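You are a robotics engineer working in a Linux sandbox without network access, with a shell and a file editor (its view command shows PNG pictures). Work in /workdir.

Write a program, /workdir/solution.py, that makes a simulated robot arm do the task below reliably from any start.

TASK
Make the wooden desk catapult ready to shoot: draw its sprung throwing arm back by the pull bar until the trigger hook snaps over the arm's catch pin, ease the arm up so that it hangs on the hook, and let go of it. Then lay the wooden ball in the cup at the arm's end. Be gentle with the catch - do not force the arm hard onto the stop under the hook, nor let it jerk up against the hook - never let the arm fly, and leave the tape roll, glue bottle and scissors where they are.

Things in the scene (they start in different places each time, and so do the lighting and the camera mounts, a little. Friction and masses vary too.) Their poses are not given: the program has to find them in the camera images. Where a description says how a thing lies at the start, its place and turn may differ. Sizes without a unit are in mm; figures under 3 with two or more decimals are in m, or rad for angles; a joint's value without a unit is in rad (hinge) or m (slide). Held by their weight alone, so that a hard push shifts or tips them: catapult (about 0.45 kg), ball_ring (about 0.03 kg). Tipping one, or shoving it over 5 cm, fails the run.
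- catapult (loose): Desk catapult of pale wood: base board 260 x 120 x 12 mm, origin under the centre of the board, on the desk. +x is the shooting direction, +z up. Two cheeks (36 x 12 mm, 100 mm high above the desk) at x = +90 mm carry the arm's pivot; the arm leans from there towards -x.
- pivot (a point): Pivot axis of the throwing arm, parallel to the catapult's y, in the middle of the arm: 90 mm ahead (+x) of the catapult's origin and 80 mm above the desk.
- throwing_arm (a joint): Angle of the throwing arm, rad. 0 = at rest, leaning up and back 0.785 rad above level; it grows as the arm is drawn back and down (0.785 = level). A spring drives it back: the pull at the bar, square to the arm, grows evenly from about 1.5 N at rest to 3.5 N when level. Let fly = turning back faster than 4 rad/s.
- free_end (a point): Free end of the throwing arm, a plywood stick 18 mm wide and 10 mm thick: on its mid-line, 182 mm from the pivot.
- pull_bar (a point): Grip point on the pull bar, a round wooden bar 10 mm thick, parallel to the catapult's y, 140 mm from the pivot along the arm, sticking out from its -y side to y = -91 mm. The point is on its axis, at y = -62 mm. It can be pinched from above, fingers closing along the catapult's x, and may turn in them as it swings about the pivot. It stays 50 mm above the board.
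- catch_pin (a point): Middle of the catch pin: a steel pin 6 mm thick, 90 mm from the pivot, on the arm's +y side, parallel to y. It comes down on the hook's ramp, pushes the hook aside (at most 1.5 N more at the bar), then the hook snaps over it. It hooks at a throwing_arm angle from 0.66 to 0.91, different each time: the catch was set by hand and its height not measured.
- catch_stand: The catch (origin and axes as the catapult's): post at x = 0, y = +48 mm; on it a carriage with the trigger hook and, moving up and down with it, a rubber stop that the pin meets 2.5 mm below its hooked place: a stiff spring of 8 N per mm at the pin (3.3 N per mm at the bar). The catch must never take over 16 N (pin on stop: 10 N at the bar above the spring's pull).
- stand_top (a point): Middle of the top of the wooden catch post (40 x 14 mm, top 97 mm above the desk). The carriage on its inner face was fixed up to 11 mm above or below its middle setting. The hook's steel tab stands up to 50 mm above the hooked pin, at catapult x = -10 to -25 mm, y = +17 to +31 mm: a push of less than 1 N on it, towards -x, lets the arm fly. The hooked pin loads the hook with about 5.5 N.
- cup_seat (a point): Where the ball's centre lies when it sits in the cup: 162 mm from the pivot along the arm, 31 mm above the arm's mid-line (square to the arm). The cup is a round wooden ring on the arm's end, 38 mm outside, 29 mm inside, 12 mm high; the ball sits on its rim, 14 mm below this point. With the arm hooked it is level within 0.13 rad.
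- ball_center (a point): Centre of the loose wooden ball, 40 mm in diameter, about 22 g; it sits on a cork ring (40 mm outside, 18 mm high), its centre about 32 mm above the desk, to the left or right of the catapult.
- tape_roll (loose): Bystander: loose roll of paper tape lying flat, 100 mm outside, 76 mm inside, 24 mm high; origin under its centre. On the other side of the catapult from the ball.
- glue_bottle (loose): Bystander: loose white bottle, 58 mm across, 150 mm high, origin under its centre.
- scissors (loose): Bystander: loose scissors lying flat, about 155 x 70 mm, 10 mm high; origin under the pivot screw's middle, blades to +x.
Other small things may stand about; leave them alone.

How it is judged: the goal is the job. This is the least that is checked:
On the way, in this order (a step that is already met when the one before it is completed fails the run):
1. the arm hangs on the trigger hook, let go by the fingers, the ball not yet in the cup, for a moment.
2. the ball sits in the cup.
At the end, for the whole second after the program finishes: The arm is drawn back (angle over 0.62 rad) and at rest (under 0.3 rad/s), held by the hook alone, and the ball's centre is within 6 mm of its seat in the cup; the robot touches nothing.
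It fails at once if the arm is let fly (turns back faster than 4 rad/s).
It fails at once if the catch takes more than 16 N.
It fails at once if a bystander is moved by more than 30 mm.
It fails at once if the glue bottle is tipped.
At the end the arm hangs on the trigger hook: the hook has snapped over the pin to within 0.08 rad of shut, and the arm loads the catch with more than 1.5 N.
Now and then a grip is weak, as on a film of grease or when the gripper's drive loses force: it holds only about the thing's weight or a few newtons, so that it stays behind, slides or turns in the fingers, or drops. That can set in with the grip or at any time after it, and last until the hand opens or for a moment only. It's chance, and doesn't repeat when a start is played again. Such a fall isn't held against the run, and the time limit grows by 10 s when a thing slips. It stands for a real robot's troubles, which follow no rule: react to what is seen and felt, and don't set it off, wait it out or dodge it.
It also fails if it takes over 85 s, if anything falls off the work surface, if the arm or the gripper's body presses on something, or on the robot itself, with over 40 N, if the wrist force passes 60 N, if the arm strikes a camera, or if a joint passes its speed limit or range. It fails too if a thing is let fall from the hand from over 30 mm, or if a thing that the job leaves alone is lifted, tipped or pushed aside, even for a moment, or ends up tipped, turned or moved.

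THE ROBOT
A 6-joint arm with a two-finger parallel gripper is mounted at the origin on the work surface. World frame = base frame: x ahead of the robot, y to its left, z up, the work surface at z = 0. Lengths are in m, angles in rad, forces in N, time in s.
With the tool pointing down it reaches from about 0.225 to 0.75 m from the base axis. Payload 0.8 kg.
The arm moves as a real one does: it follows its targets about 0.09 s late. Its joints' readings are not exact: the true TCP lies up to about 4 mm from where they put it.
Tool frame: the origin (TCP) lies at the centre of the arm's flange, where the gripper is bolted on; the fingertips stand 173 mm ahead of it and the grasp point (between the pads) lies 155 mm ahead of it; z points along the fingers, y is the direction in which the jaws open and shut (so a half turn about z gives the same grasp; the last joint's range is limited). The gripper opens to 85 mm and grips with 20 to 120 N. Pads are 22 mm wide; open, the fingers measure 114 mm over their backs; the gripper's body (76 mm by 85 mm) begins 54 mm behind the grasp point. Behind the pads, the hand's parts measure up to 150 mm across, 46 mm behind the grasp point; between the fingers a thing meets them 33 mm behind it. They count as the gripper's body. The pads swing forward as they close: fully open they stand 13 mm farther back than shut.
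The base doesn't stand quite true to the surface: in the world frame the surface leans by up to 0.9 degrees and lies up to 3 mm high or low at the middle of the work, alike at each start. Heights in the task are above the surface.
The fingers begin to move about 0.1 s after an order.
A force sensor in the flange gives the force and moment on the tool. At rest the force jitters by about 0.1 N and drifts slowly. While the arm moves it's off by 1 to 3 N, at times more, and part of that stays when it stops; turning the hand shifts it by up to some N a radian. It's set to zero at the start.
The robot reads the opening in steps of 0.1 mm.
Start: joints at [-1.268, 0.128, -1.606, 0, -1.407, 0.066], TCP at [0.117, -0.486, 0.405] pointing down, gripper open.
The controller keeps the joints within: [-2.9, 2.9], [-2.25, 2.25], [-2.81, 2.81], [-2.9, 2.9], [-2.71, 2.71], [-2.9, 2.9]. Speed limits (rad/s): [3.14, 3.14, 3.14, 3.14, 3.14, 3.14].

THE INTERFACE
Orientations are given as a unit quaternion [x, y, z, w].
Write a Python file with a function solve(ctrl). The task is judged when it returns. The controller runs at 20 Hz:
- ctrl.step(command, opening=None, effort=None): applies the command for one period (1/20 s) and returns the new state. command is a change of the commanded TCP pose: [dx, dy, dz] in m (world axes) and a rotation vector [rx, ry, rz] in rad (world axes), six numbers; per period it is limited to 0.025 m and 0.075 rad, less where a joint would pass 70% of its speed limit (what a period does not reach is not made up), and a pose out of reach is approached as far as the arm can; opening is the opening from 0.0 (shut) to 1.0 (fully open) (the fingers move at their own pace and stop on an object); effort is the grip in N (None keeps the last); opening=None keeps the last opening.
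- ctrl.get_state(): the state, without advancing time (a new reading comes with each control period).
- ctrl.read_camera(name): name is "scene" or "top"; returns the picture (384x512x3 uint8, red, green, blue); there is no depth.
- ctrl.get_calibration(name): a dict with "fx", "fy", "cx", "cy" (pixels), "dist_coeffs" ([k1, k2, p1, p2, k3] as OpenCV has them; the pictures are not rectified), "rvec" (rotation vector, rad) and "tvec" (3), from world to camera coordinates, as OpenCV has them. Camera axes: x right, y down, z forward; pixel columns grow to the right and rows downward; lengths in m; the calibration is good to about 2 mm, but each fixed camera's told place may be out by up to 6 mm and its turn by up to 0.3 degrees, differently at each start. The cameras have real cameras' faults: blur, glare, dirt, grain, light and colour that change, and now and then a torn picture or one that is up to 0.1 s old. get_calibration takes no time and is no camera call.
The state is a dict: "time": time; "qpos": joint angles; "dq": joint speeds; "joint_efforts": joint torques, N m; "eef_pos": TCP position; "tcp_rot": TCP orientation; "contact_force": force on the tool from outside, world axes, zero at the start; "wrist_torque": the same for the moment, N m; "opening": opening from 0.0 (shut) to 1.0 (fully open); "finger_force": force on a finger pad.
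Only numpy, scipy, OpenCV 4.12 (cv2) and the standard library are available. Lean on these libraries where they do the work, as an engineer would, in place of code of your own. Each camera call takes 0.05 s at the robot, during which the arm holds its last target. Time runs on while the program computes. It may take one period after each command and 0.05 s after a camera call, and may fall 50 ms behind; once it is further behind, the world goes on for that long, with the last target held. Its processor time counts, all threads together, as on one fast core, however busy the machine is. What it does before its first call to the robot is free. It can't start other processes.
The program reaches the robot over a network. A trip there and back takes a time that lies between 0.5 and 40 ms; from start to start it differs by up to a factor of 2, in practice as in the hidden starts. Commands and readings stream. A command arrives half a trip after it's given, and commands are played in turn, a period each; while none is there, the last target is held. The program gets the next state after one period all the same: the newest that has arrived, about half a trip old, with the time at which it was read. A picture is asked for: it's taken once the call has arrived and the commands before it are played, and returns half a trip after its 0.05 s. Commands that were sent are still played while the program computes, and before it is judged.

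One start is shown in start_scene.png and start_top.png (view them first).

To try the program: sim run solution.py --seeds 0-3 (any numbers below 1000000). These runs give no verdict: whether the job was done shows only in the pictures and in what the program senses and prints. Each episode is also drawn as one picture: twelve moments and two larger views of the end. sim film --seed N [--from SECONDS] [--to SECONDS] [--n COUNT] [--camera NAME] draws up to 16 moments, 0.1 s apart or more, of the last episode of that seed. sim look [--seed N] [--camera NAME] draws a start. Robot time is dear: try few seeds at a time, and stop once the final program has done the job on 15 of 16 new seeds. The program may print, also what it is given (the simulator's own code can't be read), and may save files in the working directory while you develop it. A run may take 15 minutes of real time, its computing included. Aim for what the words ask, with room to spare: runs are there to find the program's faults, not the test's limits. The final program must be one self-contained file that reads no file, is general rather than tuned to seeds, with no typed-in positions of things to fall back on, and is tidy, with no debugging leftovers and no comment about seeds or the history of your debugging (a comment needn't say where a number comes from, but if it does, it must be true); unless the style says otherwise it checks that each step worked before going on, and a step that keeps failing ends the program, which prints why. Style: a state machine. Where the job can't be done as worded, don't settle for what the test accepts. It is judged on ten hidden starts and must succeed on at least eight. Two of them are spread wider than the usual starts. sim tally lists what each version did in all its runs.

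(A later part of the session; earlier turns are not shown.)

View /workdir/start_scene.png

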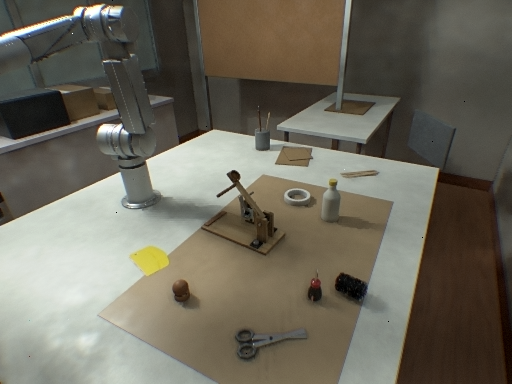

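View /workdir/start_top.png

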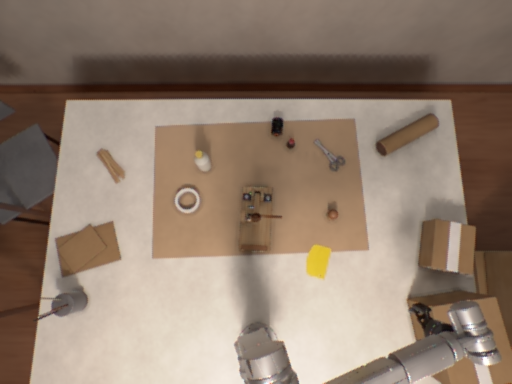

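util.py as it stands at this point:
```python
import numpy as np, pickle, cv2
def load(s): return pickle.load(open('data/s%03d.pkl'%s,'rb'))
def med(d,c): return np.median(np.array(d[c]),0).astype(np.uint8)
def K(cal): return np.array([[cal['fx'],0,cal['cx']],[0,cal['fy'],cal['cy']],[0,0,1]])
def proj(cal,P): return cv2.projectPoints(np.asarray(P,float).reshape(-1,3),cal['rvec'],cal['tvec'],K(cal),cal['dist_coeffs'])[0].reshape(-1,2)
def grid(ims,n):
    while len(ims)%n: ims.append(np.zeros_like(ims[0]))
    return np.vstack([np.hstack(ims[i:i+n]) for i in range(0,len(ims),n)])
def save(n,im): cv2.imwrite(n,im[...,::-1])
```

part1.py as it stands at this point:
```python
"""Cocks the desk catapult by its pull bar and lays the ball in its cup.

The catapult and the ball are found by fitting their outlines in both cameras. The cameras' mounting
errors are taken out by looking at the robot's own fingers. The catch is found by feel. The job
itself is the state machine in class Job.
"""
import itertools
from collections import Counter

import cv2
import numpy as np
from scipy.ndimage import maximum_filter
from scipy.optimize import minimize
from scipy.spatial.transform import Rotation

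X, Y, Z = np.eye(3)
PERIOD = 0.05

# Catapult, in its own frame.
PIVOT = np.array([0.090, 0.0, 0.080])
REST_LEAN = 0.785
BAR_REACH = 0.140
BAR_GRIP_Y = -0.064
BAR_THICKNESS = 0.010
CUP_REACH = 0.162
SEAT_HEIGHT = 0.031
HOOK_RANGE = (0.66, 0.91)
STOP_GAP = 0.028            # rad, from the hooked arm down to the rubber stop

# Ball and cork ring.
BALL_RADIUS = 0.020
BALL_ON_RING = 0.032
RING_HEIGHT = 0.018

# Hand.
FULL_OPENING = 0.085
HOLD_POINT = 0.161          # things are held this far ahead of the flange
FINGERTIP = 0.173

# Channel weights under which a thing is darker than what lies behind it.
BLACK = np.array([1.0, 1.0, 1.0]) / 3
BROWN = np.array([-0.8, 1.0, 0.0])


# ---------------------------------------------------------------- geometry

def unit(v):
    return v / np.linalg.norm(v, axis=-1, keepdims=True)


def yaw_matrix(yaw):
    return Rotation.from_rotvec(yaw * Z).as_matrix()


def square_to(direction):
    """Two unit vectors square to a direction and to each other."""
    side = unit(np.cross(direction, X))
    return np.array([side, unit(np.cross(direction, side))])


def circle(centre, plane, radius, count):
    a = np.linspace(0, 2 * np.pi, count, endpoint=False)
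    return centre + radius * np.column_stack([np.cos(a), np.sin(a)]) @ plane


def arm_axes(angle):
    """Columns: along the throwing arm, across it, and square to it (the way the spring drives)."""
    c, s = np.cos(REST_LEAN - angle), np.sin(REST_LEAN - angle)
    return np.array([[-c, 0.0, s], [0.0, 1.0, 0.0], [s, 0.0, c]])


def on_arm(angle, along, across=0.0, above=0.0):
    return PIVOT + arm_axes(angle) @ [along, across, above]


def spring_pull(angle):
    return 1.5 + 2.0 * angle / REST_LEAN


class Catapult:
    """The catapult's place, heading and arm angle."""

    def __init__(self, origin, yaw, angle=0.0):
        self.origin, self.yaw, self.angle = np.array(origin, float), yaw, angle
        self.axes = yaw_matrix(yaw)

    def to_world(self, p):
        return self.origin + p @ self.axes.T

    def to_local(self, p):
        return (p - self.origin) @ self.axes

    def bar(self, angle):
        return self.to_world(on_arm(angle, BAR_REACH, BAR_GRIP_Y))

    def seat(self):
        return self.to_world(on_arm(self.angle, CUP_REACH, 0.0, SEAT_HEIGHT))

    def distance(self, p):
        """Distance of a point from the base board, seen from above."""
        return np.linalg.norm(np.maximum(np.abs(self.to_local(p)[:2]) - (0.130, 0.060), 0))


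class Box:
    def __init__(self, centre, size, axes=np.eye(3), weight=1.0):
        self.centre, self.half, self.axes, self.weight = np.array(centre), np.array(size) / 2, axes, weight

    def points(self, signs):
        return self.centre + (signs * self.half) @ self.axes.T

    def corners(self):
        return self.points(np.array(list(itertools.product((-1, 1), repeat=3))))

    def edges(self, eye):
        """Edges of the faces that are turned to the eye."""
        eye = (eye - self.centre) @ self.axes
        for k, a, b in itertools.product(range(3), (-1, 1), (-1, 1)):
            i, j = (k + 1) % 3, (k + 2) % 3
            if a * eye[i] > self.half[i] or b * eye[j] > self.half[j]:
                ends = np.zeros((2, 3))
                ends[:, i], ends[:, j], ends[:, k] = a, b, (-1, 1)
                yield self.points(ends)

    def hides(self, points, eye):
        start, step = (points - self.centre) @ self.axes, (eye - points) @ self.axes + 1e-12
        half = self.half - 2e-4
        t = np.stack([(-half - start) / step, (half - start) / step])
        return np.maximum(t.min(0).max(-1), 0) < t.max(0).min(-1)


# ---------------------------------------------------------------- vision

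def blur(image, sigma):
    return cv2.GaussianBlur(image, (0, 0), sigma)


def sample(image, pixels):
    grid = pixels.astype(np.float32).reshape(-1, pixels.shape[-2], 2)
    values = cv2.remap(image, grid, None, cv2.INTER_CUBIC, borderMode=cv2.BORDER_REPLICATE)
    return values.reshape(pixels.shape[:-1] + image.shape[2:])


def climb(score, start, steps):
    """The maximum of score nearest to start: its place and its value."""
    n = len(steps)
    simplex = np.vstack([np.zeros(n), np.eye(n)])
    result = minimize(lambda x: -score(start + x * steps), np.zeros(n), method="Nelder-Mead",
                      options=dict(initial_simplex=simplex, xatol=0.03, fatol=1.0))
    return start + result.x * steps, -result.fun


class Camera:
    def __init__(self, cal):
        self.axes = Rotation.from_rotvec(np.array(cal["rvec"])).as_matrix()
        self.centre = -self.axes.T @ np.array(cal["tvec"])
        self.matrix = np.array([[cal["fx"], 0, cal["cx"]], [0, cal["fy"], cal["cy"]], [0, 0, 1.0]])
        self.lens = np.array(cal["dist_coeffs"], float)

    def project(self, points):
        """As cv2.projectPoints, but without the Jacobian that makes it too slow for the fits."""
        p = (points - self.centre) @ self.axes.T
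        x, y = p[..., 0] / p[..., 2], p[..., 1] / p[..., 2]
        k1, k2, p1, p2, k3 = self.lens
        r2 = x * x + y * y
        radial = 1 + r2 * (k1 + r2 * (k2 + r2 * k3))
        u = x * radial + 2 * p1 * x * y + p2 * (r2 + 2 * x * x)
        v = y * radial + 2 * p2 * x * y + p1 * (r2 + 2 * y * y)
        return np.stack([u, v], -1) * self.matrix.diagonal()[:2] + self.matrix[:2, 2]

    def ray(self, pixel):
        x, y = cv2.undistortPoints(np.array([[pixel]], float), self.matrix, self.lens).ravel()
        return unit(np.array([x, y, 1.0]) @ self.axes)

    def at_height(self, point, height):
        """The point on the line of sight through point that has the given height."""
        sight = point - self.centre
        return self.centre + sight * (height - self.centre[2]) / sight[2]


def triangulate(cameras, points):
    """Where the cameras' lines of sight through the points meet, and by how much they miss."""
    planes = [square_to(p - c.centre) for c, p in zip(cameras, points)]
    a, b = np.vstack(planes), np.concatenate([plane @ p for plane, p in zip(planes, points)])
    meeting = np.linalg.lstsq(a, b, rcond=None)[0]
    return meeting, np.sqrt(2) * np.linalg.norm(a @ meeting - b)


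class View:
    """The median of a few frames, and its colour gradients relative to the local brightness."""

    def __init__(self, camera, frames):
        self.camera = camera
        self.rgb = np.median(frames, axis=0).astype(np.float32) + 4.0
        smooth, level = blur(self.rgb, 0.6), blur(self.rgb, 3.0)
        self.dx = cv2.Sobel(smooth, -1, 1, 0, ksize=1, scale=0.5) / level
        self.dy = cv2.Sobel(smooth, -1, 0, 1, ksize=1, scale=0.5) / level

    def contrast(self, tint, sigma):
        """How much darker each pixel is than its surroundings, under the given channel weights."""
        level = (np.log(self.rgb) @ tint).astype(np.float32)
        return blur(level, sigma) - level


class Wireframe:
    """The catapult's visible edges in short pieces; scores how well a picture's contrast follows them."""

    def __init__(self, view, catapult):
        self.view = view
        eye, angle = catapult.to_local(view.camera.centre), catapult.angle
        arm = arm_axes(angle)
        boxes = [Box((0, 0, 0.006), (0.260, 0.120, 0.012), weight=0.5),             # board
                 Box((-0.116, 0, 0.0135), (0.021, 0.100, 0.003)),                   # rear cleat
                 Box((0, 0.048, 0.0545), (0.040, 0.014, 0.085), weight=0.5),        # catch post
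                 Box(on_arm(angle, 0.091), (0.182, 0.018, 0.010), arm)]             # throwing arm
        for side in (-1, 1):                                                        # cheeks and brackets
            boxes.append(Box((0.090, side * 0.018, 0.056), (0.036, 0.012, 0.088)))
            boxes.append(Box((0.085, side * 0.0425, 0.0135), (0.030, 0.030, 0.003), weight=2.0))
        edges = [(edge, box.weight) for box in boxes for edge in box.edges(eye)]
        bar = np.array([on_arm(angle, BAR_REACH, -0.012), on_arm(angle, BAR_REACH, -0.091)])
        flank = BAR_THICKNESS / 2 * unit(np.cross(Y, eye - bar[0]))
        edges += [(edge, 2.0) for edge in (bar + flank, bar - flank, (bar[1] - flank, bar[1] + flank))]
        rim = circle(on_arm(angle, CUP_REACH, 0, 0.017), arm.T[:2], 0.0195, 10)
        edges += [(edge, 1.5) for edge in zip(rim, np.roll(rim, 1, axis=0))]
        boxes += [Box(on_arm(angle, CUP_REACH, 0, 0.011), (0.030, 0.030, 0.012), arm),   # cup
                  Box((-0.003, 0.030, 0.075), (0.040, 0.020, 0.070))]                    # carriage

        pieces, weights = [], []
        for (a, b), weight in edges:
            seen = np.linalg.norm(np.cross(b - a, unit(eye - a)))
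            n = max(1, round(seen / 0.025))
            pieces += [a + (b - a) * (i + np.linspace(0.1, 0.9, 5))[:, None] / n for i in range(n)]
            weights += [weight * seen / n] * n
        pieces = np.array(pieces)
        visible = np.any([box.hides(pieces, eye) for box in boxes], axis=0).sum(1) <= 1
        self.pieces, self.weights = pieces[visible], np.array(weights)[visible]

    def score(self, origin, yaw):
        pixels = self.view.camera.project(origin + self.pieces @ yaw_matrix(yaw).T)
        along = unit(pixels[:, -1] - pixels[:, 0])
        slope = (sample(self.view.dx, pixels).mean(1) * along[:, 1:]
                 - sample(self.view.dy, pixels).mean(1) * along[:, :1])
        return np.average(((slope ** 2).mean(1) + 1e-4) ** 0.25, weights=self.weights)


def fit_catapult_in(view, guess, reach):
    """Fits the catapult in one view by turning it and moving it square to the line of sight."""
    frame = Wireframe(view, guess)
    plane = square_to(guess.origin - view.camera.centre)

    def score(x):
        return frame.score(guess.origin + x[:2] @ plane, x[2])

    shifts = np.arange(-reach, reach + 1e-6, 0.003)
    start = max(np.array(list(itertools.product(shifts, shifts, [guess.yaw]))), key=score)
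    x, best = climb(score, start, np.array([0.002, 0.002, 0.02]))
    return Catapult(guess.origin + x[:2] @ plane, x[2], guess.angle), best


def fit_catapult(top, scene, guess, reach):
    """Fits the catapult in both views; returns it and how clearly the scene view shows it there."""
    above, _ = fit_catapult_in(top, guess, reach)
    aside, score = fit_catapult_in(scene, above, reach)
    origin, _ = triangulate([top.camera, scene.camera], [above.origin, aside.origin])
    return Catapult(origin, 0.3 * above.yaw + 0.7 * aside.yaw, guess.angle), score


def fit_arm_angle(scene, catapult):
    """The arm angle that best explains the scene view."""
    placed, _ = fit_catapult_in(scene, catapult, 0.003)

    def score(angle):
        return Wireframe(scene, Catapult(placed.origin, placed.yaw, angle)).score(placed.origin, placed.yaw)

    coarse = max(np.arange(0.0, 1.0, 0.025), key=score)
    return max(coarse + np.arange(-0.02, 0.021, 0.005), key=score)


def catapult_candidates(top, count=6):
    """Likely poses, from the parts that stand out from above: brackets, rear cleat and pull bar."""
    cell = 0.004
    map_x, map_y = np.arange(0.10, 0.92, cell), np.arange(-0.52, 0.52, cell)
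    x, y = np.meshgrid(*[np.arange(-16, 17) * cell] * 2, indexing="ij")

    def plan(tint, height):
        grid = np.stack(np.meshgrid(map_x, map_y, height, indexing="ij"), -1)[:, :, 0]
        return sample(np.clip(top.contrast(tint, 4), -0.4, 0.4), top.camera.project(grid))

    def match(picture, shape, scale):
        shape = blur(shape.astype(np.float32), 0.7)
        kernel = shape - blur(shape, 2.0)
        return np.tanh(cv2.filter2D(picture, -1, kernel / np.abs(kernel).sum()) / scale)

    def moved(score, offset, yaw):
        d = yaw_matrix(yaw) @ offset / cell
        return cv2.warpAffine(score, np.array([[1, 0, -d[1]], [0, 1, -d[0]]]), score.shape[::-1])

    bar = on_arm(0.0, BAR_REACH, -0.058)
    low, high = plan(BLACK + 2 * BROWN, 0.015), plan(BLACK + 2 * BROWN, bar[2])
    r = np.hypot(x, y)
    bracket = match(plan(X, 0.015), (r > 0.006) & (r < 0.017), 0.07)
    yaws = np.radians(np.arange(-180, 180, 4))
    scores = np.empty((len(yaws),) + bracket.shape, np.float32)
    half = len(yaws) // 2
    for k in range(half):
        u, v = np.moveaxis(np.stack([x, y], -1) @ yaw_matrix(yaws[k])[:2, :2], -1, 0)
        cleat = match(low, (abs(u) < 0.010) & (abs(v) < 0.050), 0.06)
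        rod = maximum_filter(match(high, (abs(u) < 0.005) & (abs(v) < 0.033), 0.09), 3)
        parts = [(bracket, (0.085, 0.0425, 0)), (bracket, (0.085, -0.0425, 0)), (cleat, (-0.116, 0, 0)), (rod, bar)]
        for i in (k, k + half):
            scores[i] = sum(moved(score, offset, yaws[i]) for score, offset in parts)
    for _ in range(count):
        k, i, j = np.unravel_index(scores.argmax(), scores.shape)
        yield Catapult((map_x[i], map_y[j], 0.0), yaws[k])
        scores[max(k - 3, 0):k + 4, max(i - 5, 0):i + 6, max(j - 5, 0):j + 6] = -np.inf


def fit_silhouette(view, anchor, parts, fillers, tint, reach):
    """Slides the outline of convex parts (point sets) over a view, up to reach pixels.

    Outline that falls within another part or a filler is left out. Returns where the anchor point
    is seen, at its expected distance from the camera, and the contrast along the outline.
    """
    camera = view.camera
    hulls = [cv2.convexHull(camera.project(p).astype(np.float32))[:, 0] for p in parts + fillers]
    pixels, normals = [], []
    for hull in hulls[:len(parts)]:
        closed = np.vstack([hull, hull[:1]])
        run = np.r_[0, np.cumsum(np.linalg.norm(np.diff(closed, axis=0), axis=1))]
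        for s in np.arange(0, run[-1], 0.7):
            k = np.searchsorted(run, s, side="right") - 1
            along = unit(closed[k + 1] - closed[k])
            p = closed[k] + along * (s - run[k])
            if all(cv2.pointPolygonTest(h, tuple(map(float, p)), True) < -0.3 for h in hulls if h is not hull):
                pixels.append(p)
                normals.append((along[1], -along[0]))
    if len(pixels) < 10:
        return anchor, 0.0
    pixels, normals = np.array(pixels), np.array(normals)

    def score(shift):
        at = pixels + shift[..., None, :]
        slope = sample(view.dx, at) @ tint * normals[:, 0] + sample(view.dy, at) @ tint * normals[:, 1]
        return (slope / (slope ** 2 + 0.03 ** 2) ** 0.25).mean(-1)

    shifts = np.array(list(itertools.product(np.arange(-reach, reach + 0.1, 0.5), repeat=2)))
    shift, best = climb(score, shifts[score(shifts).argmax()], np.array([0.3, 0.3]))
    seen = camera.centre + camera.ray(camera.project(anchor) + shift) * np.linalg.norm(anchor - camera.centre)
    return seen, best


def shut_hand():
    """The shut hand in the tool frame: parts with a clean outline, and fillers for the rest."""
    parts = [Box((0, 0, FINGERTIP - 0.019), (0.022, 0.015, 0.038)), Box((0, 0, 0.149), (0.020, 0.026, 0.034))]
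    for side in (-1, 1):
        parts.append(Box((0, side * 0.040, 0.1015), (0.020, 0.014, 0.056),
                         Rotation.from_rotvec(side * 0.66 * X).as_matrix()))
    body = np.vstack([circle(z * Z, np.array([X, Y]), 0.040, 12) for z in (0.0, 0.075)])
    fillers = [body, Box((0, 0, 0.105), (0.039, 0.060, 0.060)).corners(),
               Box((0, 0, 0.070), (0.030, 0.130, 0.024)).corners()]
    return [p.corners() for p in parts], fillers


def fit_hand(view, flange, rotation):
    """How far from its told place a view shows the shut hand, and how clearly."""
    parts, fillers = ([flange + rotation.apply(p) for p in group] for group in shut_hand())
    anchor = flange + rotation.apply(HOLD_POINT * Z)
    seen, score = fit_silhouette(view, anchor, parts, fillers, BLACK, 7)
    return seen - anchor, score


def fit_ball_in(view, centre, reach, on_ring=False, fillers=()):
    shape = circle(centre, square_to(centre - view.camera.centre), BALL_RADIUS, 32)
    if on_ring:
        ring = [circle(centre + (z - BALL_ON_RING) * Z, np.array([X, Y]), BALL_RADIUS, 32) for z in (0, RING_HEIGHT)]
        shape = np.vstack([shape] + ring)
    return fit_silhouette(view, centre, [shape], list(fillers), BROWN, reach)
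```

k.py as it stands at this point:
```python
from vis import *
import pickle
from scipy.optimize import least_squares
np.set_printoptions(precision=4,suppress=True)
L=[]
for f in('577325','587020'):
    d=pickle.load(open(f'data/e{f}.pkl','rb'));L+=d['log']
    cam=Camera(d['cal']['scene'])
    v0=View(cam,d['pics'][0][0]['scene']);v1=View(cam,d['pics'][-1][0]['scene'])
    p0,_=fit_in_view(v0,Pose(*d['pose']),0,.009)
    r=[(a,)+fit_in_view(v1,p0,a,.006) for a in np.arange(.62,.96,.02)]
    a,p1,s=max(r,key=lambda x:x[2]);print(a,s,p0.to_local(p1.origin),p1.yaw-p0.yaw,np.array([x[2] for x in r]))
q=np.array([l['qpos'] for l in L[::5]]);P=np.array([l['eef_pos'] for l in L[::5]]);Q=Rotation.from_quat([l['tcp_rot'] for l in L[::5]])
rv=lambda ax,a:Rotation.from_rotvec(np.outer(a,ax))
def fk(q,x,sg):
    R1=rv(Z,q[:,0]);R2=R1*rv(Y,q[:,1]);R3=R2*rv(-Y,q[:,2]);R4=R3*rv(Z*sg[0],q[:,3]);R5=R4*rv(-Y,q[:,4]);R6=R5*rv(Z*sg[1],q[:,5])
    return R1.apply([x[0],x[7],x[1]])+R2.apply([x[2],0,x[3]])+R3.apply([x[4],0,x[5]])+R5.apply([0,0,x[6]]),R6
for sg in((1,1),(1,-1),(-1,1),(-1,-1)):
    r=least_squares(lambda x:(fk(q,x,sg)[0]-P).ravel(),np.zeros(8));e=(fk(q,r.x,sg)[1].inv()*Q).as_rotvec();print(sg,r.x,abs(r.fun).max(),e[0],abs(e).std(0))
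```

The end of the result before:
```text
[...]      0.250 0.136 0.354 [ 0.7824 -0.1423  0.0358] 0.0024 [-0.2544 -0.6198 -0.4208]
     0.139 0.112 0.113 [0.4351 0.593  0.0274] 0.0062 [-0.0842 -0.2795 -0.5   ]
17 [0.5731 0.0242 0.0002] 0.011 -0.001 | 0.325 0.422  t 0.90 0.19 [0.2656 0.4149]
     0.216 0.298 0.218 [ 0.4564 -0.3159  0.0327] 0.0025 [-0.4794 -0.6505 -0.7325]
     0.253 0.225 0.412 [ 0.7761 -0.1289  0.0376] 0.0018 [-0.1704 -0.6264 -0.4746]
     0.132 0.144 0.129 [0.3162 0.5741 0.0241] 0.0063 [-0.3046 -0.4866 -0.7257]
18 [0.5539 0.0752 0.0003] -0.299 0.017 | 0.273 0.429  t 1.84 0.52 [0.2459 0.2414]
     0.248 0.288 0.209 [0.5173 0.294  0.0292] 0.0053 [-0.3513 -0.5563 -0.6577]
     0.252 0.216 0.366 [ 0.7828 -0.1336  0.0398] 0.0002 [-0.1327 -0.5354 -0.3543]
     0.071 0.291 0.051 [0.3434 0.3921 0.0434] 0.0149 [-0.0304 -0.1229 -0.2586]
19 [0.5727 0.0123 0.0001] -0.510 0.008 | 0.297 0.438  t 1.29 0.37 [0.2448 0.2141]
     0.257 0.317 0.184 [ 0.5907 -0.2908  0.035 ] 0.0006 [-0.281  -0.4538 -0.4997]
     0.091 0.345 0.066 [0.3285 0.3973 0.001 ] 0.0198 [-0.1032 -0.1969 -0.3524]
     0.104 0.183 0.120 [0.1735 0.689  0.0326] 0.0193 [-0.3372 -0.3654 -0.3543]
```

```bash
cd /workdir; python3 - <<'E'
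import re
s=open('part1.py').read()
a=s.index('    parts = [Box((0, 0, FINGERTIP');b=s.index('def fit_hand')
s=s[:a]+'''    pads, backs = Box((0, 0, FINGERTIP - 0.019), (0.022, 0.015, 0.038)), Box((0, 0, 0.149), (0.020, 0.026, 0.034))
    parts = [np.vstack([pads.corners(), backs.corners()])]
    for side in (-1, 1):
        slant = Rotation.from_rotvec(side * 0.66 * X).as_matrix()
        parts.append(Box((0, side * 0.040, 0.1015), (0.020, 0.014, 0.056), slant).corners())
    body = np.vstack([circle(z * Z, np.array([X, Y]), 0.040, 12) for z in (0.0, 0.075)])
    fillers = [body, Box((0, 0, 0.105), (0.039, 0.060, 0.060)).corners(),
               Box((0, 0, 0.070), (0.030, 0.130, 0.024)).corners()]
    return parts, fillers


'''+s[b:]
open('part1.py','w').write(s)
E
cat > dbg.py <<'E'
import numpy as np,cv2
def instrument(path):
    src=open(path).read().replace("    seen = camera.centre + camera.ray(","    OUT.append((view,pixels+shift,best))\n    seen = camera.centre + camera.ray(")
    ns={'OUT':[]};exec(src,ns);return ns
def tile(o,w=14,k=10):
    v,px,b=o;c=np.clip(px.mean(0).round().astype(int)-w,0,[512-2*w,384-2*w]);im=v.rgb[c[1]:c[1]+2*w,c[0]:c[0]+2*w]
    im=cv2.resize(np.clip(im*220/np.percentile(im,95),0,255).astype(np.uint8),None,fx=k,fy=k,interpolation=cv2.INTER_CUBIC)
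    for p in px: cv2.circle(im,tuple(((p-c+.5)*k-.5).round().astype(int)),1,(0,255,0),-1)
    cv2.putText(im,'%.2f'%b,(2,12),0,.45,(0,0,255));return im
E
cat > p5.py <<'E'
from util import *
from dbg import *
globals().update(instrument('part1.py'))
np.set_printoptions(precision=4,suppress=True,linewidth=200)
for f in('577325','587020'):
    d=pickle.load(open(f'data/e{f}.pkl','rb'))
    fr,st,tag=d['pics'][1]
    for c in fr: print(c,fit_hand(View(Camera(d['cal'][c]),fr[c]),st['eef_pos'],Rotation.from_quat(st['tcp_rot'])))
save('a.png',grid([tile(o,28,8) for o in OUT],4));OUT.clear()
B=[(.5786,.3506),(.4831,.2393),(.5182,.2641),(.5383,-.3613),(.5472,-.3),(.5445,-.2605),(.5183,.2853),(.597,-.3153),(.4871,-.2918),(.4866,.3357),(.5167,.3072),(.5834,-.2824),(.5967,.3146),(.5722,-.2341),(.5583,-.3203),(.4849,-.3145),(.4491,-.2608),(.4564,-.3159),(.5173,.294),(.5907,-.2908)]
for s in range(20):
    d=load(s)
    top,sc=[View(Camera(d['cal_'+c]),d[c][:5]) for c in('top','scene')]
    A,sa=fit_ball_in(top,np.r_[B[s],.032],2,True);fit_ball_in(sc,A,4,True)
save('b.png',grid([tile(o,14,8) for o in OUT],8))
E
python3 p5.py
```

View /workdir/a.png

View /workdir/b.png

```text
top (array([-0.0004, -0.0022,  0.0004]), np.float64(0.5400691023064821))
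scene (array([-0.0004, -0.0016, -0.0015]), np.float64(0.6073562158782025))
top (array([-0.0033,  0.0025, -0.0008]), np.float64(0.5031490937353897))
scene (array([-0.0015, -0.0017,  0.    ]), np.float64(0.7493912207122958))
```

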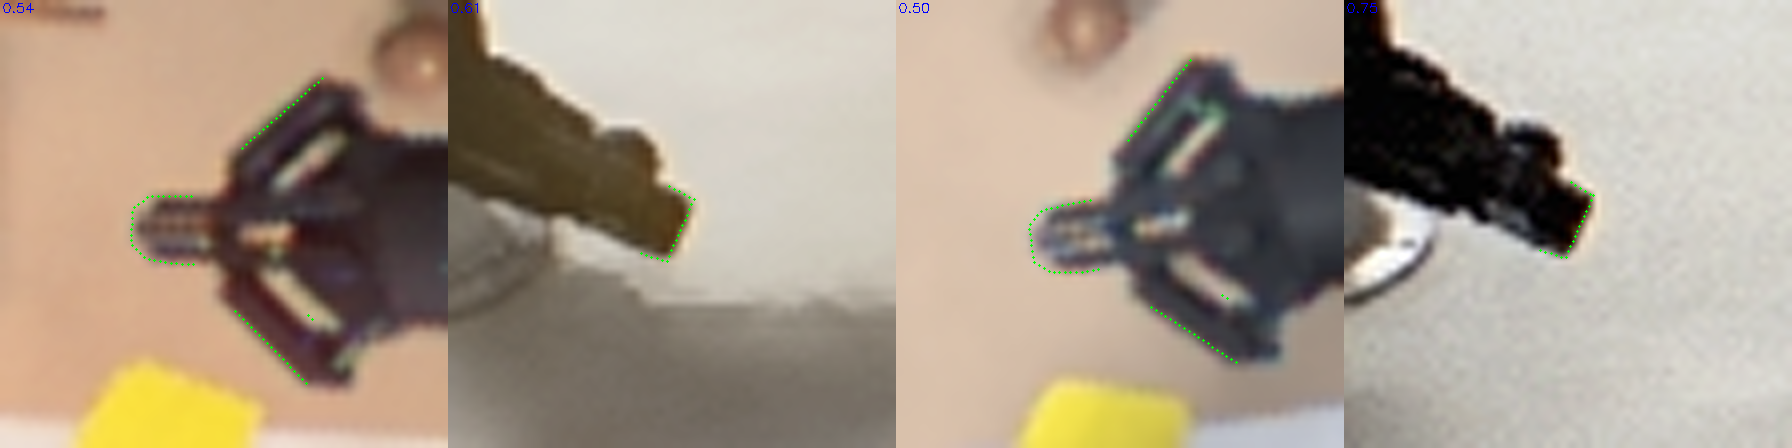

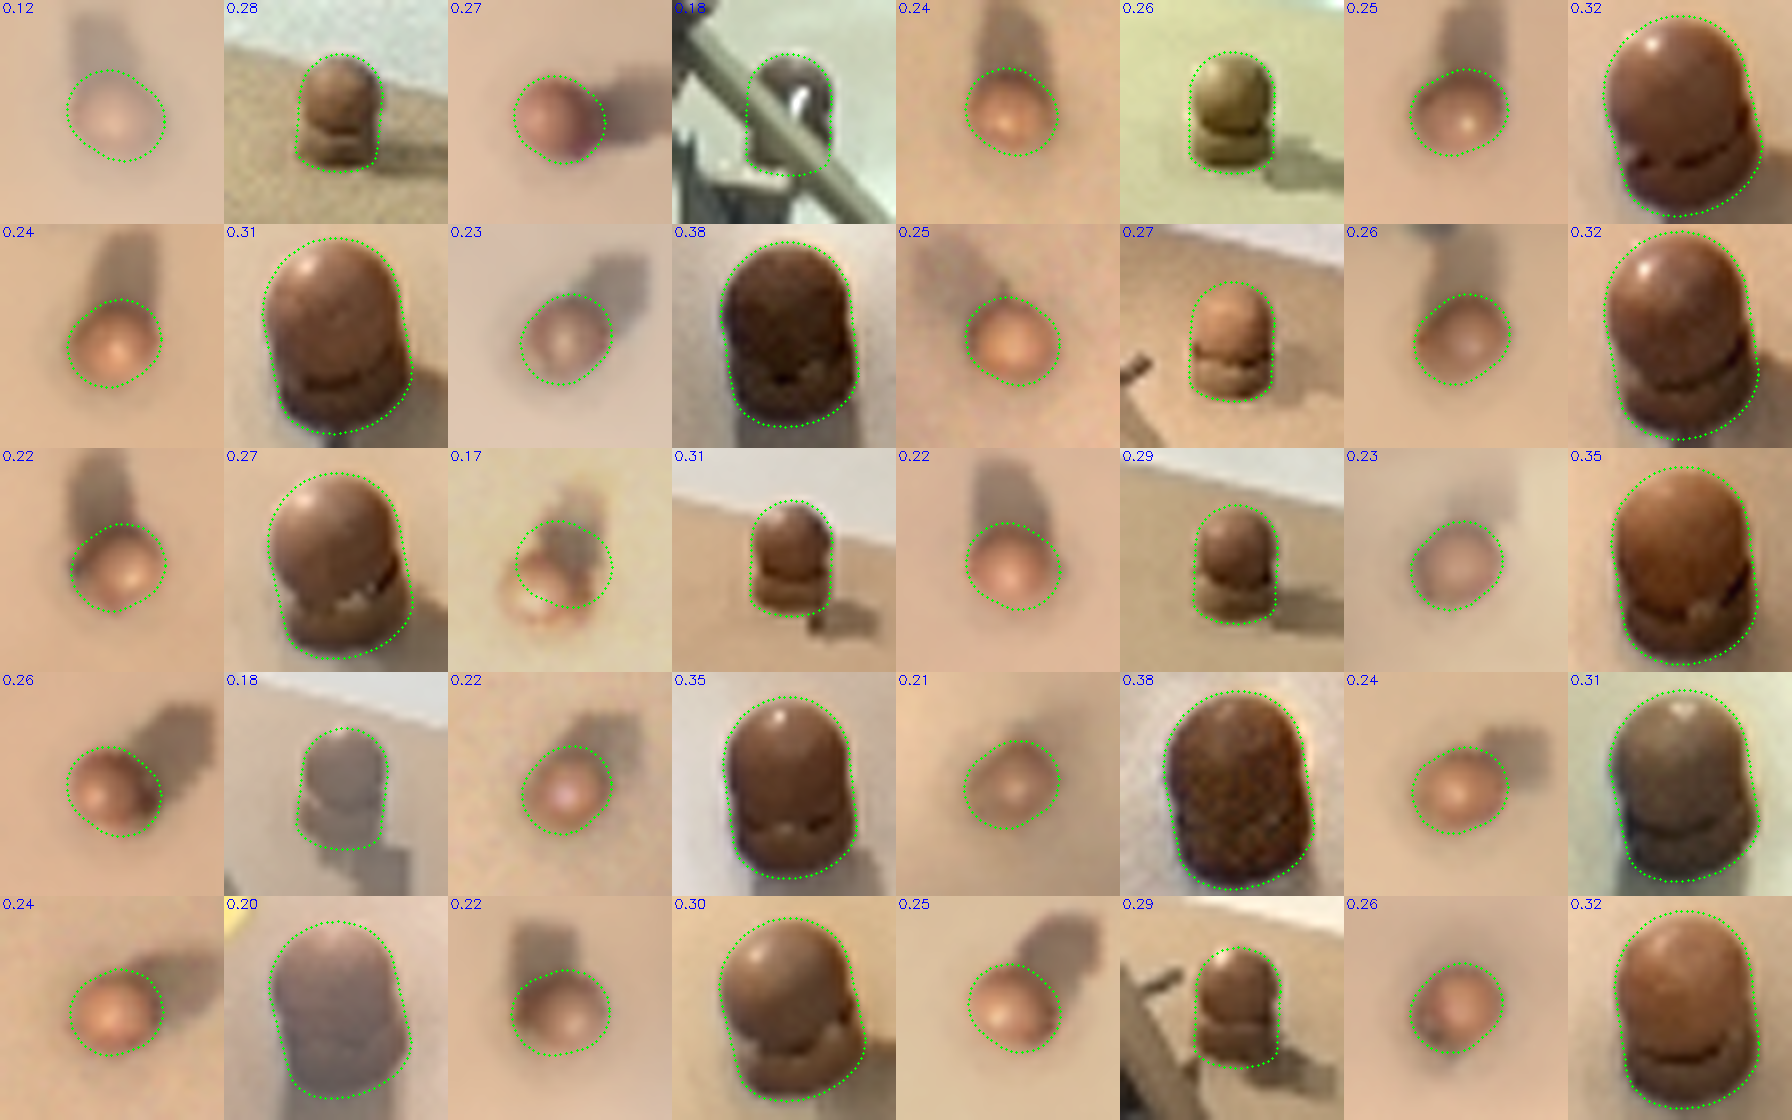

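```bash
cd /workdir; python3 - <<'E'
s=open('part1.py').read()
s=s.replace('''        self.rgb = np.median(frames, axis=0).astype(np.float32) + 4.0
''','''        self.rgb = np.median(frames, axis=0).astype(np.float32) + 4.0
        red, green, blue = np.moveaxis(self.rgb, -1, 0)
        clipped = red > 252         # brown things burn out in red first: infer it from the other two
        red[clipped] = np.clip(green * green / blue, red, 1.3 * red)[clipped]
''')
a=s.index('def fit_silhouette');b=s.index('def shut_hand')
s=s[:a]+'''class Silhouette:
    """The outline of convex parts (point sets) in a view, less what lies within other parts or fillers."""

    def __init__(self, view, anchor, parts, fillers, tint):
        self.view, self.tint = view, tint
        self.anchor = view.camera.project(anchor)
        hulls = [cv2.convexHull(view.camera.project(p).astype(np.float32))[:, 0] for p in parts + fillers]
        pixels, normals = [], []
        for hull in hulls[:len(parts)]:
            closed = np.vstack([hull, hull[:1]])
            run = np.r_[0, np.cumsum(np.linalg.norm(np.diff(closed, axis=0), axis=1))]
            for s in np.arange(0, run[-1], 0.7):
                k = np.searchsorted(run, s, side="right") - 1
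                along = unit(closed[k + 1] - closed[k])
                p = closed[k] + along * (s - run[k])
                if all(cv2.pointPolygonTest(h, tuple(map(float, p)), True) < -0.3 for h in hulls if h is not hull):
                    pixels.append(p)
                    normals.append((along[1], -along[0]))
        self.pixels, self.normals = np.array(pixels), np.array(normals)

    def score(self, places):
        """Contrast along the outline with the anchor point at each of the places."""
        if len(self.pixels) < 10:
            return np.zeros(places.shape[:-1])
        at = self.pixels + (self.view.camera.project(places) - self.anchor)[..., None, :]
        slope = (sample(self.view.dx, at) @ self.tint * self.normals[:, 0]
                 + sample(self.view.dy, at) @ self.tint * self.normals[:, 1])
        return (slope / (slope ** 2 + 0.03 ** 2) ** 0.25).mean(-1)


def search(score, start, directions, reach):
    """The best place within about reach of start along the directions, and its score."""
    grid = np.array(list(itertools.product(np.arange(-reach, reach + 1e-6, 0.002), repeat=len(directions))))
    nearest = grid[score(start + grid @ directions).argmax()]
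    x, best = climb(lambda x: score(start + x @ directions), nearest, np.full(len(directions), 0.001))
    return start + x @ directions, best


'''+s[b:]
a=s.index('    seen, score = fit_silhouette(view, anchor, parts')
s=s[:a]+'''    outline = Silhouette(view, anchor, parts, fillers, BLACK)
    seen, score = search(outline.score, anchor, square_to(anchor - view.camera.centre), 0.018)
    return seen - anchor, score


def ring_points(foot):
    return np.vstack([circle(foot + z * Z, np.array([X, Y]), BALL_RADIUS, 32) for z in (0, RING_HEIGHT)])


def ball_outline(view, centre, on_ring=False, fillers=()):
    shape = circle(centre, square_to(centre - view.camera.centre), BALL_RADIUS, 32)
    if on_ring:
        shape = np.vstack([shape, ring_points(centre - BALL_ON_RING * Z)])
    return Silhouette(view, centre, [shape], list(fillers), BROWN)


def fit_ball(top, scene, guess, on_ring):
    """Fits the ball in both views near a guess whose height is roughly right; returns centre and score."""
    outlines = [ball_outline(view, guess, on_ring) for view in (top, scene)]

    def score(places):
        return sum(o.score(places) for o in outlines) - 0.015 * ((places[..., 2] - guess[2]) / 0.004) ** 2

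    centre, _ = search(score, guess, np.array([X, Y]), 0.012)
    return climb(score, centre, np.full(3, 0.001))


def brown_spots(top, height):
    """Ball-sized spots that are browner than all that is round them: (place, how red rather than brown)."""
    brown = blur(top.contrast(BROWN, 8), 1.2)
    colour = blur(np.log(top.rgb), 1.2)
    around = circle(np.zeros(2), np.eye(2), 9.0, 12)
    for row, column in np.argwhere((brown == maximum_filter(brown, 9)) & (brown > 0.025)):
        pixel = np.array([column, row])
        lead = np.sort(brown[row, column] - sample(brown, pixel + around))
        if lead[2] > 0.4 * brown[row, column]:
            r, g, b = colour[row, column] - np.median(sample(colour, pixel + around), axis=0)
            place = top.camera.at_height(top.camera.centre + top.camera.ray(pixel), height)
            yield place, (b - g) / max(r - g, 0.03)


def in_reach(place):
    return place[0] > 0.05 and 0.23 < np.hypot(*place[:2]) < 0.765


def find_ball_on_ring(top, scene, catapult):
    """The centre of the ball on its ring beside the catapult, or None."""
    found = [(0.25, None)]
    for place, redness in brown_spots(top, catapult.origin[2] + BALL_ON_RING):
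        if in_reach(place) and catapult.distance(place) > 0.04 and abs(catapult.to_local(place)[1]) > 0.08:
            centre, score = fit_ball(top, scene, place, True)
            found.append((score - 0.15 * np.clip((redness - 0.15) / 0.2, 0, 1), centre))
    return max(found, key=lambda f: f[0])[1]


def ball_in_cup(scene, catapult):
    """How clearly the scene view shows a ball in the cup, and how far from the seat."""
    seat = catapult.seat()
    rim = catapult.to_world(circle(on_arm(catapult.angle, CUP_REACH, 0, 0.017), arm_axes(catapult.angle).T[:2], 0.019, 16))
    outline = ball_outline(scene, seat, fillers=[np.vstack([rim, rim - 0.020 * Z])])
    seen, score = search(outline.score, seat, square_to(seat - scene.camera.centre), 0.006)
    return score, np.linalg.norm(seen - seat)
'''
open('part1.py','w').write(s)
E
cat > part2.py <<'E'


# ---------------------------------------------------------------- robot

def hand_rotation(pointing, closing):
    return Rotation.from_matrix(np.column_stack([np.cross(closing, pointing), closing, pointing]))


class Robot:
    """Moves the hold point between the pads, and keeps the latest readings."""

    def __init__(self, ctrl):
        self.ctrl = ctrl
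        self.cameras = {name: Camera(ctrl.get_calibration(name)) for name in ("top", "scene")}
        self.state = ctrl.get_state()
        self.target, self.rotation = self.place, self.turn
        self.forces = [np.zeros(3)]
        self.tare = np.zeros(3)

    @property
    def turn(self):
        return Rotation.from_quat(self.state["tcp_rot"])

    @property
    def place(self):
        return self.state["eef_pos"] + self.turn.apply(HOLD_POINT * Z)

    @property
    def gap(self):
        return self.state["opening"] * FULL_OPENING

    def force(self, periods=2):
        return np.mean(self.forces[-periods:], axis=0) - self.tare

    def zero_force(self):
        self.tare = np.mean(self.forces[-6:], axis=0)

    def step(self, target=None, rotation=None, gap=None, effort=None):
        target = self.target if target is None else target
        rotation = self.rotation if rotation is None else rotation
        shift = target - self.target - (rotation.apply(Z) - self.rotation.apply(Z)) * HOLD_POINT
        command = np.r_[shift, (rotation * self.rotation.inv()).as_rotvec()]
        self.state = self.ctrl.step(command, None if gap is None else gap / FULL_OPENING, effort)
        self.target, self.rotation = target, rotation
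        self.forces.append(np.array(self.state["contact_force"]))

    def wait(self, seconds):
        for _ in range(round(seconds / PERIOD)):
            self.step()

    def move(self, target, rotation=None, speed=0.38, gap=None, stop=None):
        """A smooth straight move at the given top speed. Returns False if stop() cut it short."""
        start, facing = self.target, self.rotation
        twist = np.zeros(3) if rotation is None else (rotation * facing.inv()).as_rotvec()
        seconds = np.pi / 2 * max(np.linalg.norm(target - start) / speed, np.linalg.norm(twist) / 1.3, 0.25)
        for share in 0.5 - 0.5 * np.cos(np.linspace(0, np.pi, int(seconds / PERIOD) + 2)[1:]):
            self.step(start + share * (target - start), Rotation.from_rotvec(share * twist) * facing, gap)
            if stop and stop():
                return False
        return True

    def settle(self):
        """Comes to rest, making up what the controller left out of the last move. True if on target."""
        target, rotation = self.target, self.rotation
        for _ in range(3):
            self.wait(0.35)
            if np.linalg.norm(self.place - target) < 0.0015 and (rotation * self.turn.inv()).magnitude() < 0.02:
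                return True
            self.target, self.rotation = self.place, self.turn
            self.move(target, rotation, speed=0.15)
        return False

    def move_fingers(self, gap, speed, effort=None):
        now = self.gap
        for g in np.linspace(now, gap, int(abs(gap - now) / speed / PERIOD) + 2)[1:]:
            self.step(gap=float(np.clip(g, 0, FULL_OPENING)), effort=effort)
        self.wait(0.3)

    def pointing_down(self, closing):
        """The hand pointing down and closing along a direction, with the wrist the less turned way."""
        neutral = np.cross(self.target, Z)
        return hand_rotation(-Z, closing * (1 if closing @ neutral >= 0 else -1))

    def look(self, frames=5):
        """Views from the top and the scene camera."""
        shots = [[self.ctrl.read_camera(name) for name in self.cameras] for _ in range(frames)]
        return [View(camera, pictures) for camera, pictures in zip(self.cameras.values(), zip(*shots))]


# ---------------------------------------------------------------- the job

class GiveUp(Exception):
    pass


class Job:
    """The state machine: each state does one step, checks it and returns the next state."""

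    TRIES = 3
    HIGH = 0.26                 # hold point height that clears the resting throwing arm
    CARRY = 0.18                # height that clears the hooked catapult, ball in hand
    BAR_GAP, BALL_GAP = 0.036, 0.070
    BAR_EFFORT, BALL_EFFORT = 20.0, 40.0
    SHOW_HAND = ((0.46, -0.19, 0.26), (0.52, -0.24, 0.27), (0.50, -0.10, 0.28))

    def __init__(self, ctrl):
        self.robot = Robot(ctrl)
        self.failures = Counter()
        self.first_views = None
        self.catapult = None
        self.ball = None        # centre of the ball where it lies
        self.drawn = 0.0        # arm angle to which the hand has taken the bar

    def run(self):
        state = self.survey
        try:
            while state:
                self.say(state.__name__)
                state = state()
            self.say("done: the arm hangs on the hook and the ball is in the cup")
        except GiveUp as why:
            self.say(f"giving up: {why}")

    def say(self, text):
        print(f"{self.robot.state['time']:5.1f} s  {text}")

    def retry(self, why, state):
        self.failures[why] += 1
        if self.failures[why] >= self.TRIES:
            raise GiveUp(why)
        self.say(f"{why}; trying again")
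        return state

    def go(self, target, rotation=None, **how):
        self.robot.move(target, rotation, **how)
        if not self.robot.settle():
            raise GiveUp(f"the hand cannot reach {np.round(target, 3)}")

    def rise(self, height, speed=0.2):
        if self.robot.target[2] < height:
            self.robot.move(np.r_[self.robot.target[:2], height], speed=speed)

    def lower(self, target, speed):
        """Goes down to a target; backs off and returns False if the hand meets something on the way."""
        robot = self.robot
        start = robot.target
        robot.zero_force()
        if robot.move(target, speed=speed, stop=lambda: robot.force()[2] > 5.0):
            return robot.settle()
        robot.move(start, speed=0.1)
        return False

    # -------- finding things

    def survey(self):
        top, scene = self.first_views = self.robot.look()
        best = 0.26
        for guess in catapult_candidates(top):
            catapult, score = fit_catapult(top, scene, guess, 0.018)
            if score > best:
                self.catapult, best = catapult, score
            if best > 0.36:
                break
        if self.catapult is None:
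            return self.retry("the catapult is not to be seen", self.survey)
        return self.align_cameras

    def align_cameras(self):
        """Shows the shut hand to both cameras and shifts each so that it sees the hand where it is."""
        robot = self.robot
        why = "the fingers are not to be seen"
        self.go(np.array(self.SHOW_HAND[self.failures[why]]), hand_rotation(unit(Y - Z), -X), gap=0.0)
        views = robot.look(3)
        fits = [fit_hand(view, robot.state["eef_pos"], robot.turn) for view in views]
        self.say(f"hand {fits}")
        if min(score for _, score in fits) < 0.25:
            return self.retry(why, self.align_cameras)
        for view, (offset, _) in zip(views, fits):
            view.camera.centre -= offset
        return self.locate

    def locate(self):
        self.catapult, score = fit_catapult(*self.first_views, self.catapult, 0.012)
        self.ball = find_ball_on_ring(*self.first_views, self.catapult)
        self.say(f"catapult {self.catapult.origin} {self.catapult.yaw:.3f} {score:.2f} ball {self.ball}")
        return self.grip_bar

    # -------- cocking the arm

    def pull(self):
        """The arm's pull on the hand, square to the arm."""
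        return self.robot.force() @ self.catapult.axes @ arm_axes(self.drawn)[:, 2]

    def swing(self, speed):
        """One period along the bar's arc; a positive speed draws the arm back."""
        self.drawn += speed * PERIOD / BAR_REACH
        self.robot.step(self.catapult.bar(self.drawn))

    def holds_bar(self):
        return abs(self.robot.gap - BAR_THICKNESS) < 0.003 and self.robot.state["finger_force"] > 10

    def grip_bar(self):
        robot, bar = self.robot, self.catapult.bar(0.0)
        self.drawn = 0.0
        self.go(np.r_[bar[:2], self.HIGH], hand_rotation(-Z, -self.catapult.axes[:, 0]), gap=self.BAR_GAP)
        if not self.lower(bar, 0.10):
            return self.retry("the hand met something on its way to the bar", self.grip_bar)
        robot.zero_force()
        robot.move_fingers(0.020, 0.06, self.BAR_EFFORT)
        robot.move_fingers(0.0, 0.025)
        if not self.holds_bar():
            robot.move_fingers(self.BAR_GAP, 0.03)
            self.rise(self.HIGH)
            return self.retry("the fingers do not hold the bar", self.grip_bar)
        return self.draw

    def draw(self):
        """Draws the arm back, slowly where the catch may be, until the stop under the hook is felt."""
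        pulls, speed = [], 0.0
        while self.drawn < HOOK_RANGE[1] + STOP_GAP + 0.08:
            slow = self.drawn > HOOK_RANGE[0] - 0.07
            speed += np.clip((0.005 if slow else 0.025) - speed, -0.004, 0.004)
            self.swing(speed)
            pulls.append(self.pull() - spring_pull(self.drawn))
            if pulls[-1] > 6.0 or (slow and pulls[-1] - np.median(pulls[-25:-8]) > 3.3):
                self.say(f"stop at {self.drawn:.3f} {pulls[-1]:.1f}")
                return self.ease_up
        raise GiveUp("no stop")

    def ease_up(self):
        """Lets the arm up until the hook has taken its pull off the hand."""
        bottom = self.drawn
        while (bottom - self.drawn) * BAR_REACH < 0.015:
            self.swing(-0.004)
            if (bottom - self.drawn) * BAR_REACH > 0.005 and self.pull() < 0.3:
                self.say(f"hooked at {self.drawn:.3f}")
                return self.release_bar
        raise GiveUp("no hook")

    def release_bar(self):
        robot = self.robot
        robot.wait(0.2)
        robot.move_fingers(0.016, 0.015)
        robot.move_fingers(self.BAR_GAP, 0.06)
        self.catapult.angle = self.drawn
        self.rise(self.CARRY)
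        return self.check_hook

    def check_hook(self):
        """Looks, from above the ball, that the arm stays down, and where exactly the cup now is."""
        robot = self.robot
        robot.move(np.r_[self.ball[:2], self.CARRY], hand_rotation(-Z, -self.catapult.axes[:, 1]), gap=self.BALL_GAP)
        robot.settle()
        top, scene = robot.look(3)
        self.catapult.angle = fit_arm_angle(scene, self.catapult)
        old = self.catapult
        self.catapult, score = fit_catapult(top, scene, self.catapult, 0.006)
        self.say(f"angle {self.catapult.angle:.3f} moved {old.to_local(self.catapult.origin)} {self.catapult.yaw - old.yaw:.3f} {score:.2f} empty {ball_in_cup(scene, self.catapult)}")
        return self.pick_ball

    # -------- loading the ball

    def holds_ball(self):
        return abs(self.robot.gap - 2 * BALL_RADIUS) < 0.004

    def pick_ball(self):
        robot = self.robot
        robot.move(self.ball + 0.05 * Z, speed=0.25)
        robot.wait(0.2)
        if not self.lower(self.ball, 0.08):
            raise GiveUp("blocked")
        robot.move_fingers(0.030, 0.04, self.BALL_EFFORT)
        robot.step(gap=0.0)
        robot.wait(0.2)
        self.say(f"gap {robot.gap:.4f} {robot.state['finger_force']:.1f}")
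        return self.carry_ball

    def carry_ball(self):
        robot, seat = self.robot, self.catapult.seat()
        lost = lambda: not self.holds_ball()
        for target, speed in ((robot.target + 0.012 * Z, 0.03), (np.r_[robot.target[:2], self.CARRY], 0.2),
                              (np.r_[seat[:2], self.CARRY], 0.2), (seat + 0.008 * Z, 0.08)):
            if not robot.move(target, speed=speed, stop=lost):
                robot.wait(2.0)
                robot.look()
                raise GiveUp("ball lost")
        robot.settle()
        robot.look(3)
        return self.seat_ball

    def seat_ball(self):
        """Lowers the ball until it touches the cup, takes the pressure off again and lets go."""
        robot, seat = self.robot, self.catapult.seat()
        robot.wait(0.3)
        robot.zero_force()
        while robot.force()[2] < 1.3 and robot.target[2] > seat[2] - 0.005:
            robot.step(robot.target - 0.004 * PERIOD * Z)
        self.say(f"touch {robot.place - seat} {robot.force() @ self.catapult.axes}")
        robot.wait(0.3)
        self.say(f"touch {robot.place - seat} {robot.force(4) @ self.catapult.axes}")
        robot.move(robot.target + 0.0015 * Z)
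        robot.wait(0.2)
        robot.move_fingers(0.046, 0.015)
        robot.move_fingers(0.060, 0.06)
        self.rise(seat[2] + 0.10, 0.15)
        return self.check_result

    def check_result(self):
        self.robot.wait(0.4)
        _, scene = self.robot.look(3)
        self.say(f"{ball_in_cup(scene, self.catapult)} {fit_arm_angle(scene, self.catapult):.3f}")


def solve(ctrl):
    cv2.setNumThreads(1)
    Job(ctrl).run()
E
cat > rec.py <<'E'


import pickle, os
np.set_printoptions(precision=4, suppress=True, linewidth=200)
class Rec:
    def __init__(s,c): s.c=c;s.log=[];s.pics=[];s.tag='';s.job=None;s.st=c.get_state()
    def get_state(s): return s.c.get_state()
    def get_calibration(s,n): return s.c.get_calibration(n)
    def read_camera(s,n):
        im=s.c.read_camera(n);s.pics.append((n,im,len(s.log),s.tag,s.st));return im
    def step(s,*a):
        s.st=s.c.step(*a);s.log.append(dict(s.st,tag=s.tag,drawn=s.job.drawn,cmd=s.job.robot.target));return s.st
def solve(ctrl):
    cv2.setNumThreads(1)
    r=Rec(ctrl);j=Job(r);r.job=j;say=j.say
    def s2(t):
        if ' ' not in t: r.tag=t
        say(t)
    j.say=s2
    cal={c:ctrl.get_calibration(c) for c in('top','scene')}
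    key='k%d'%int(abs(cal['top']['tvec'][1])*1e9);print(key)
    try: j.run()
    finally:
        c=j.catapult
        pickle.dump(dict(log=r.log,pics=r.pics,cal=cal,cat=c and (c.origin,c.yaw,c.angle),ball=j.ball,centres={n:c.centre for n,c in j.robot.cameras.items()}),open('runs/%s.pkl'%key,'wb'))
E
mkdir -p runs; cat > go.sh <<'E'
cat part1.py part2.py > solution.py; cat solution.py rec.py > dev.py
sim run dev.py --seeds $1 > o.txt; cat o.txt >> all.txt
python3 - <<'F'
import re,os
t=open('o.txt').read()
for s,k in re.findall(r'seed (\d+): [^\n]*\n(?:(?!seed ).*\n)*?\s+(k\d+)\n',t):
    if os.path.exists(f'runs/{k}.pkl'): os.rename(f'runs/{k}.pkl','runs/r%d.pkl'%int(s))
F
grep -v 'drawn, picture' o.txt | grep -v '^ *k[0-9]*$'
E
cat > p6.py <<'E'
from util import *
from part1 import *
import time
np.set_printoptions(precision=4,suppress=True,linewidth=200)
for s in range(20):
    d=load(s)
    top,sc=[View(Camera(d['cal_'+c]),d[c][:5]) for c in('top','scene')]
    p,a=fit_catapult_in(top,next(catapult_candidates(top)),.003);q,b=fit_catapult_in(sc,p,.021)
    sc.camera.centre-=q.origin-p.origin;t=time.time()
    print(s,find_ball_on_ring(top,sc,p),'%.2f'%(time.time()-t),[(pl[:2],round(float(r),2),round(fit_ball(top,sc,pl,True)[1],2)) for pl,r in brown_spots(top,.032) if np.hypot(*pl[:2])<.85 and p.distance(pl)>.04])
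E
python3 p6.py | sed 's/np.float64//g;s/array//g'
```

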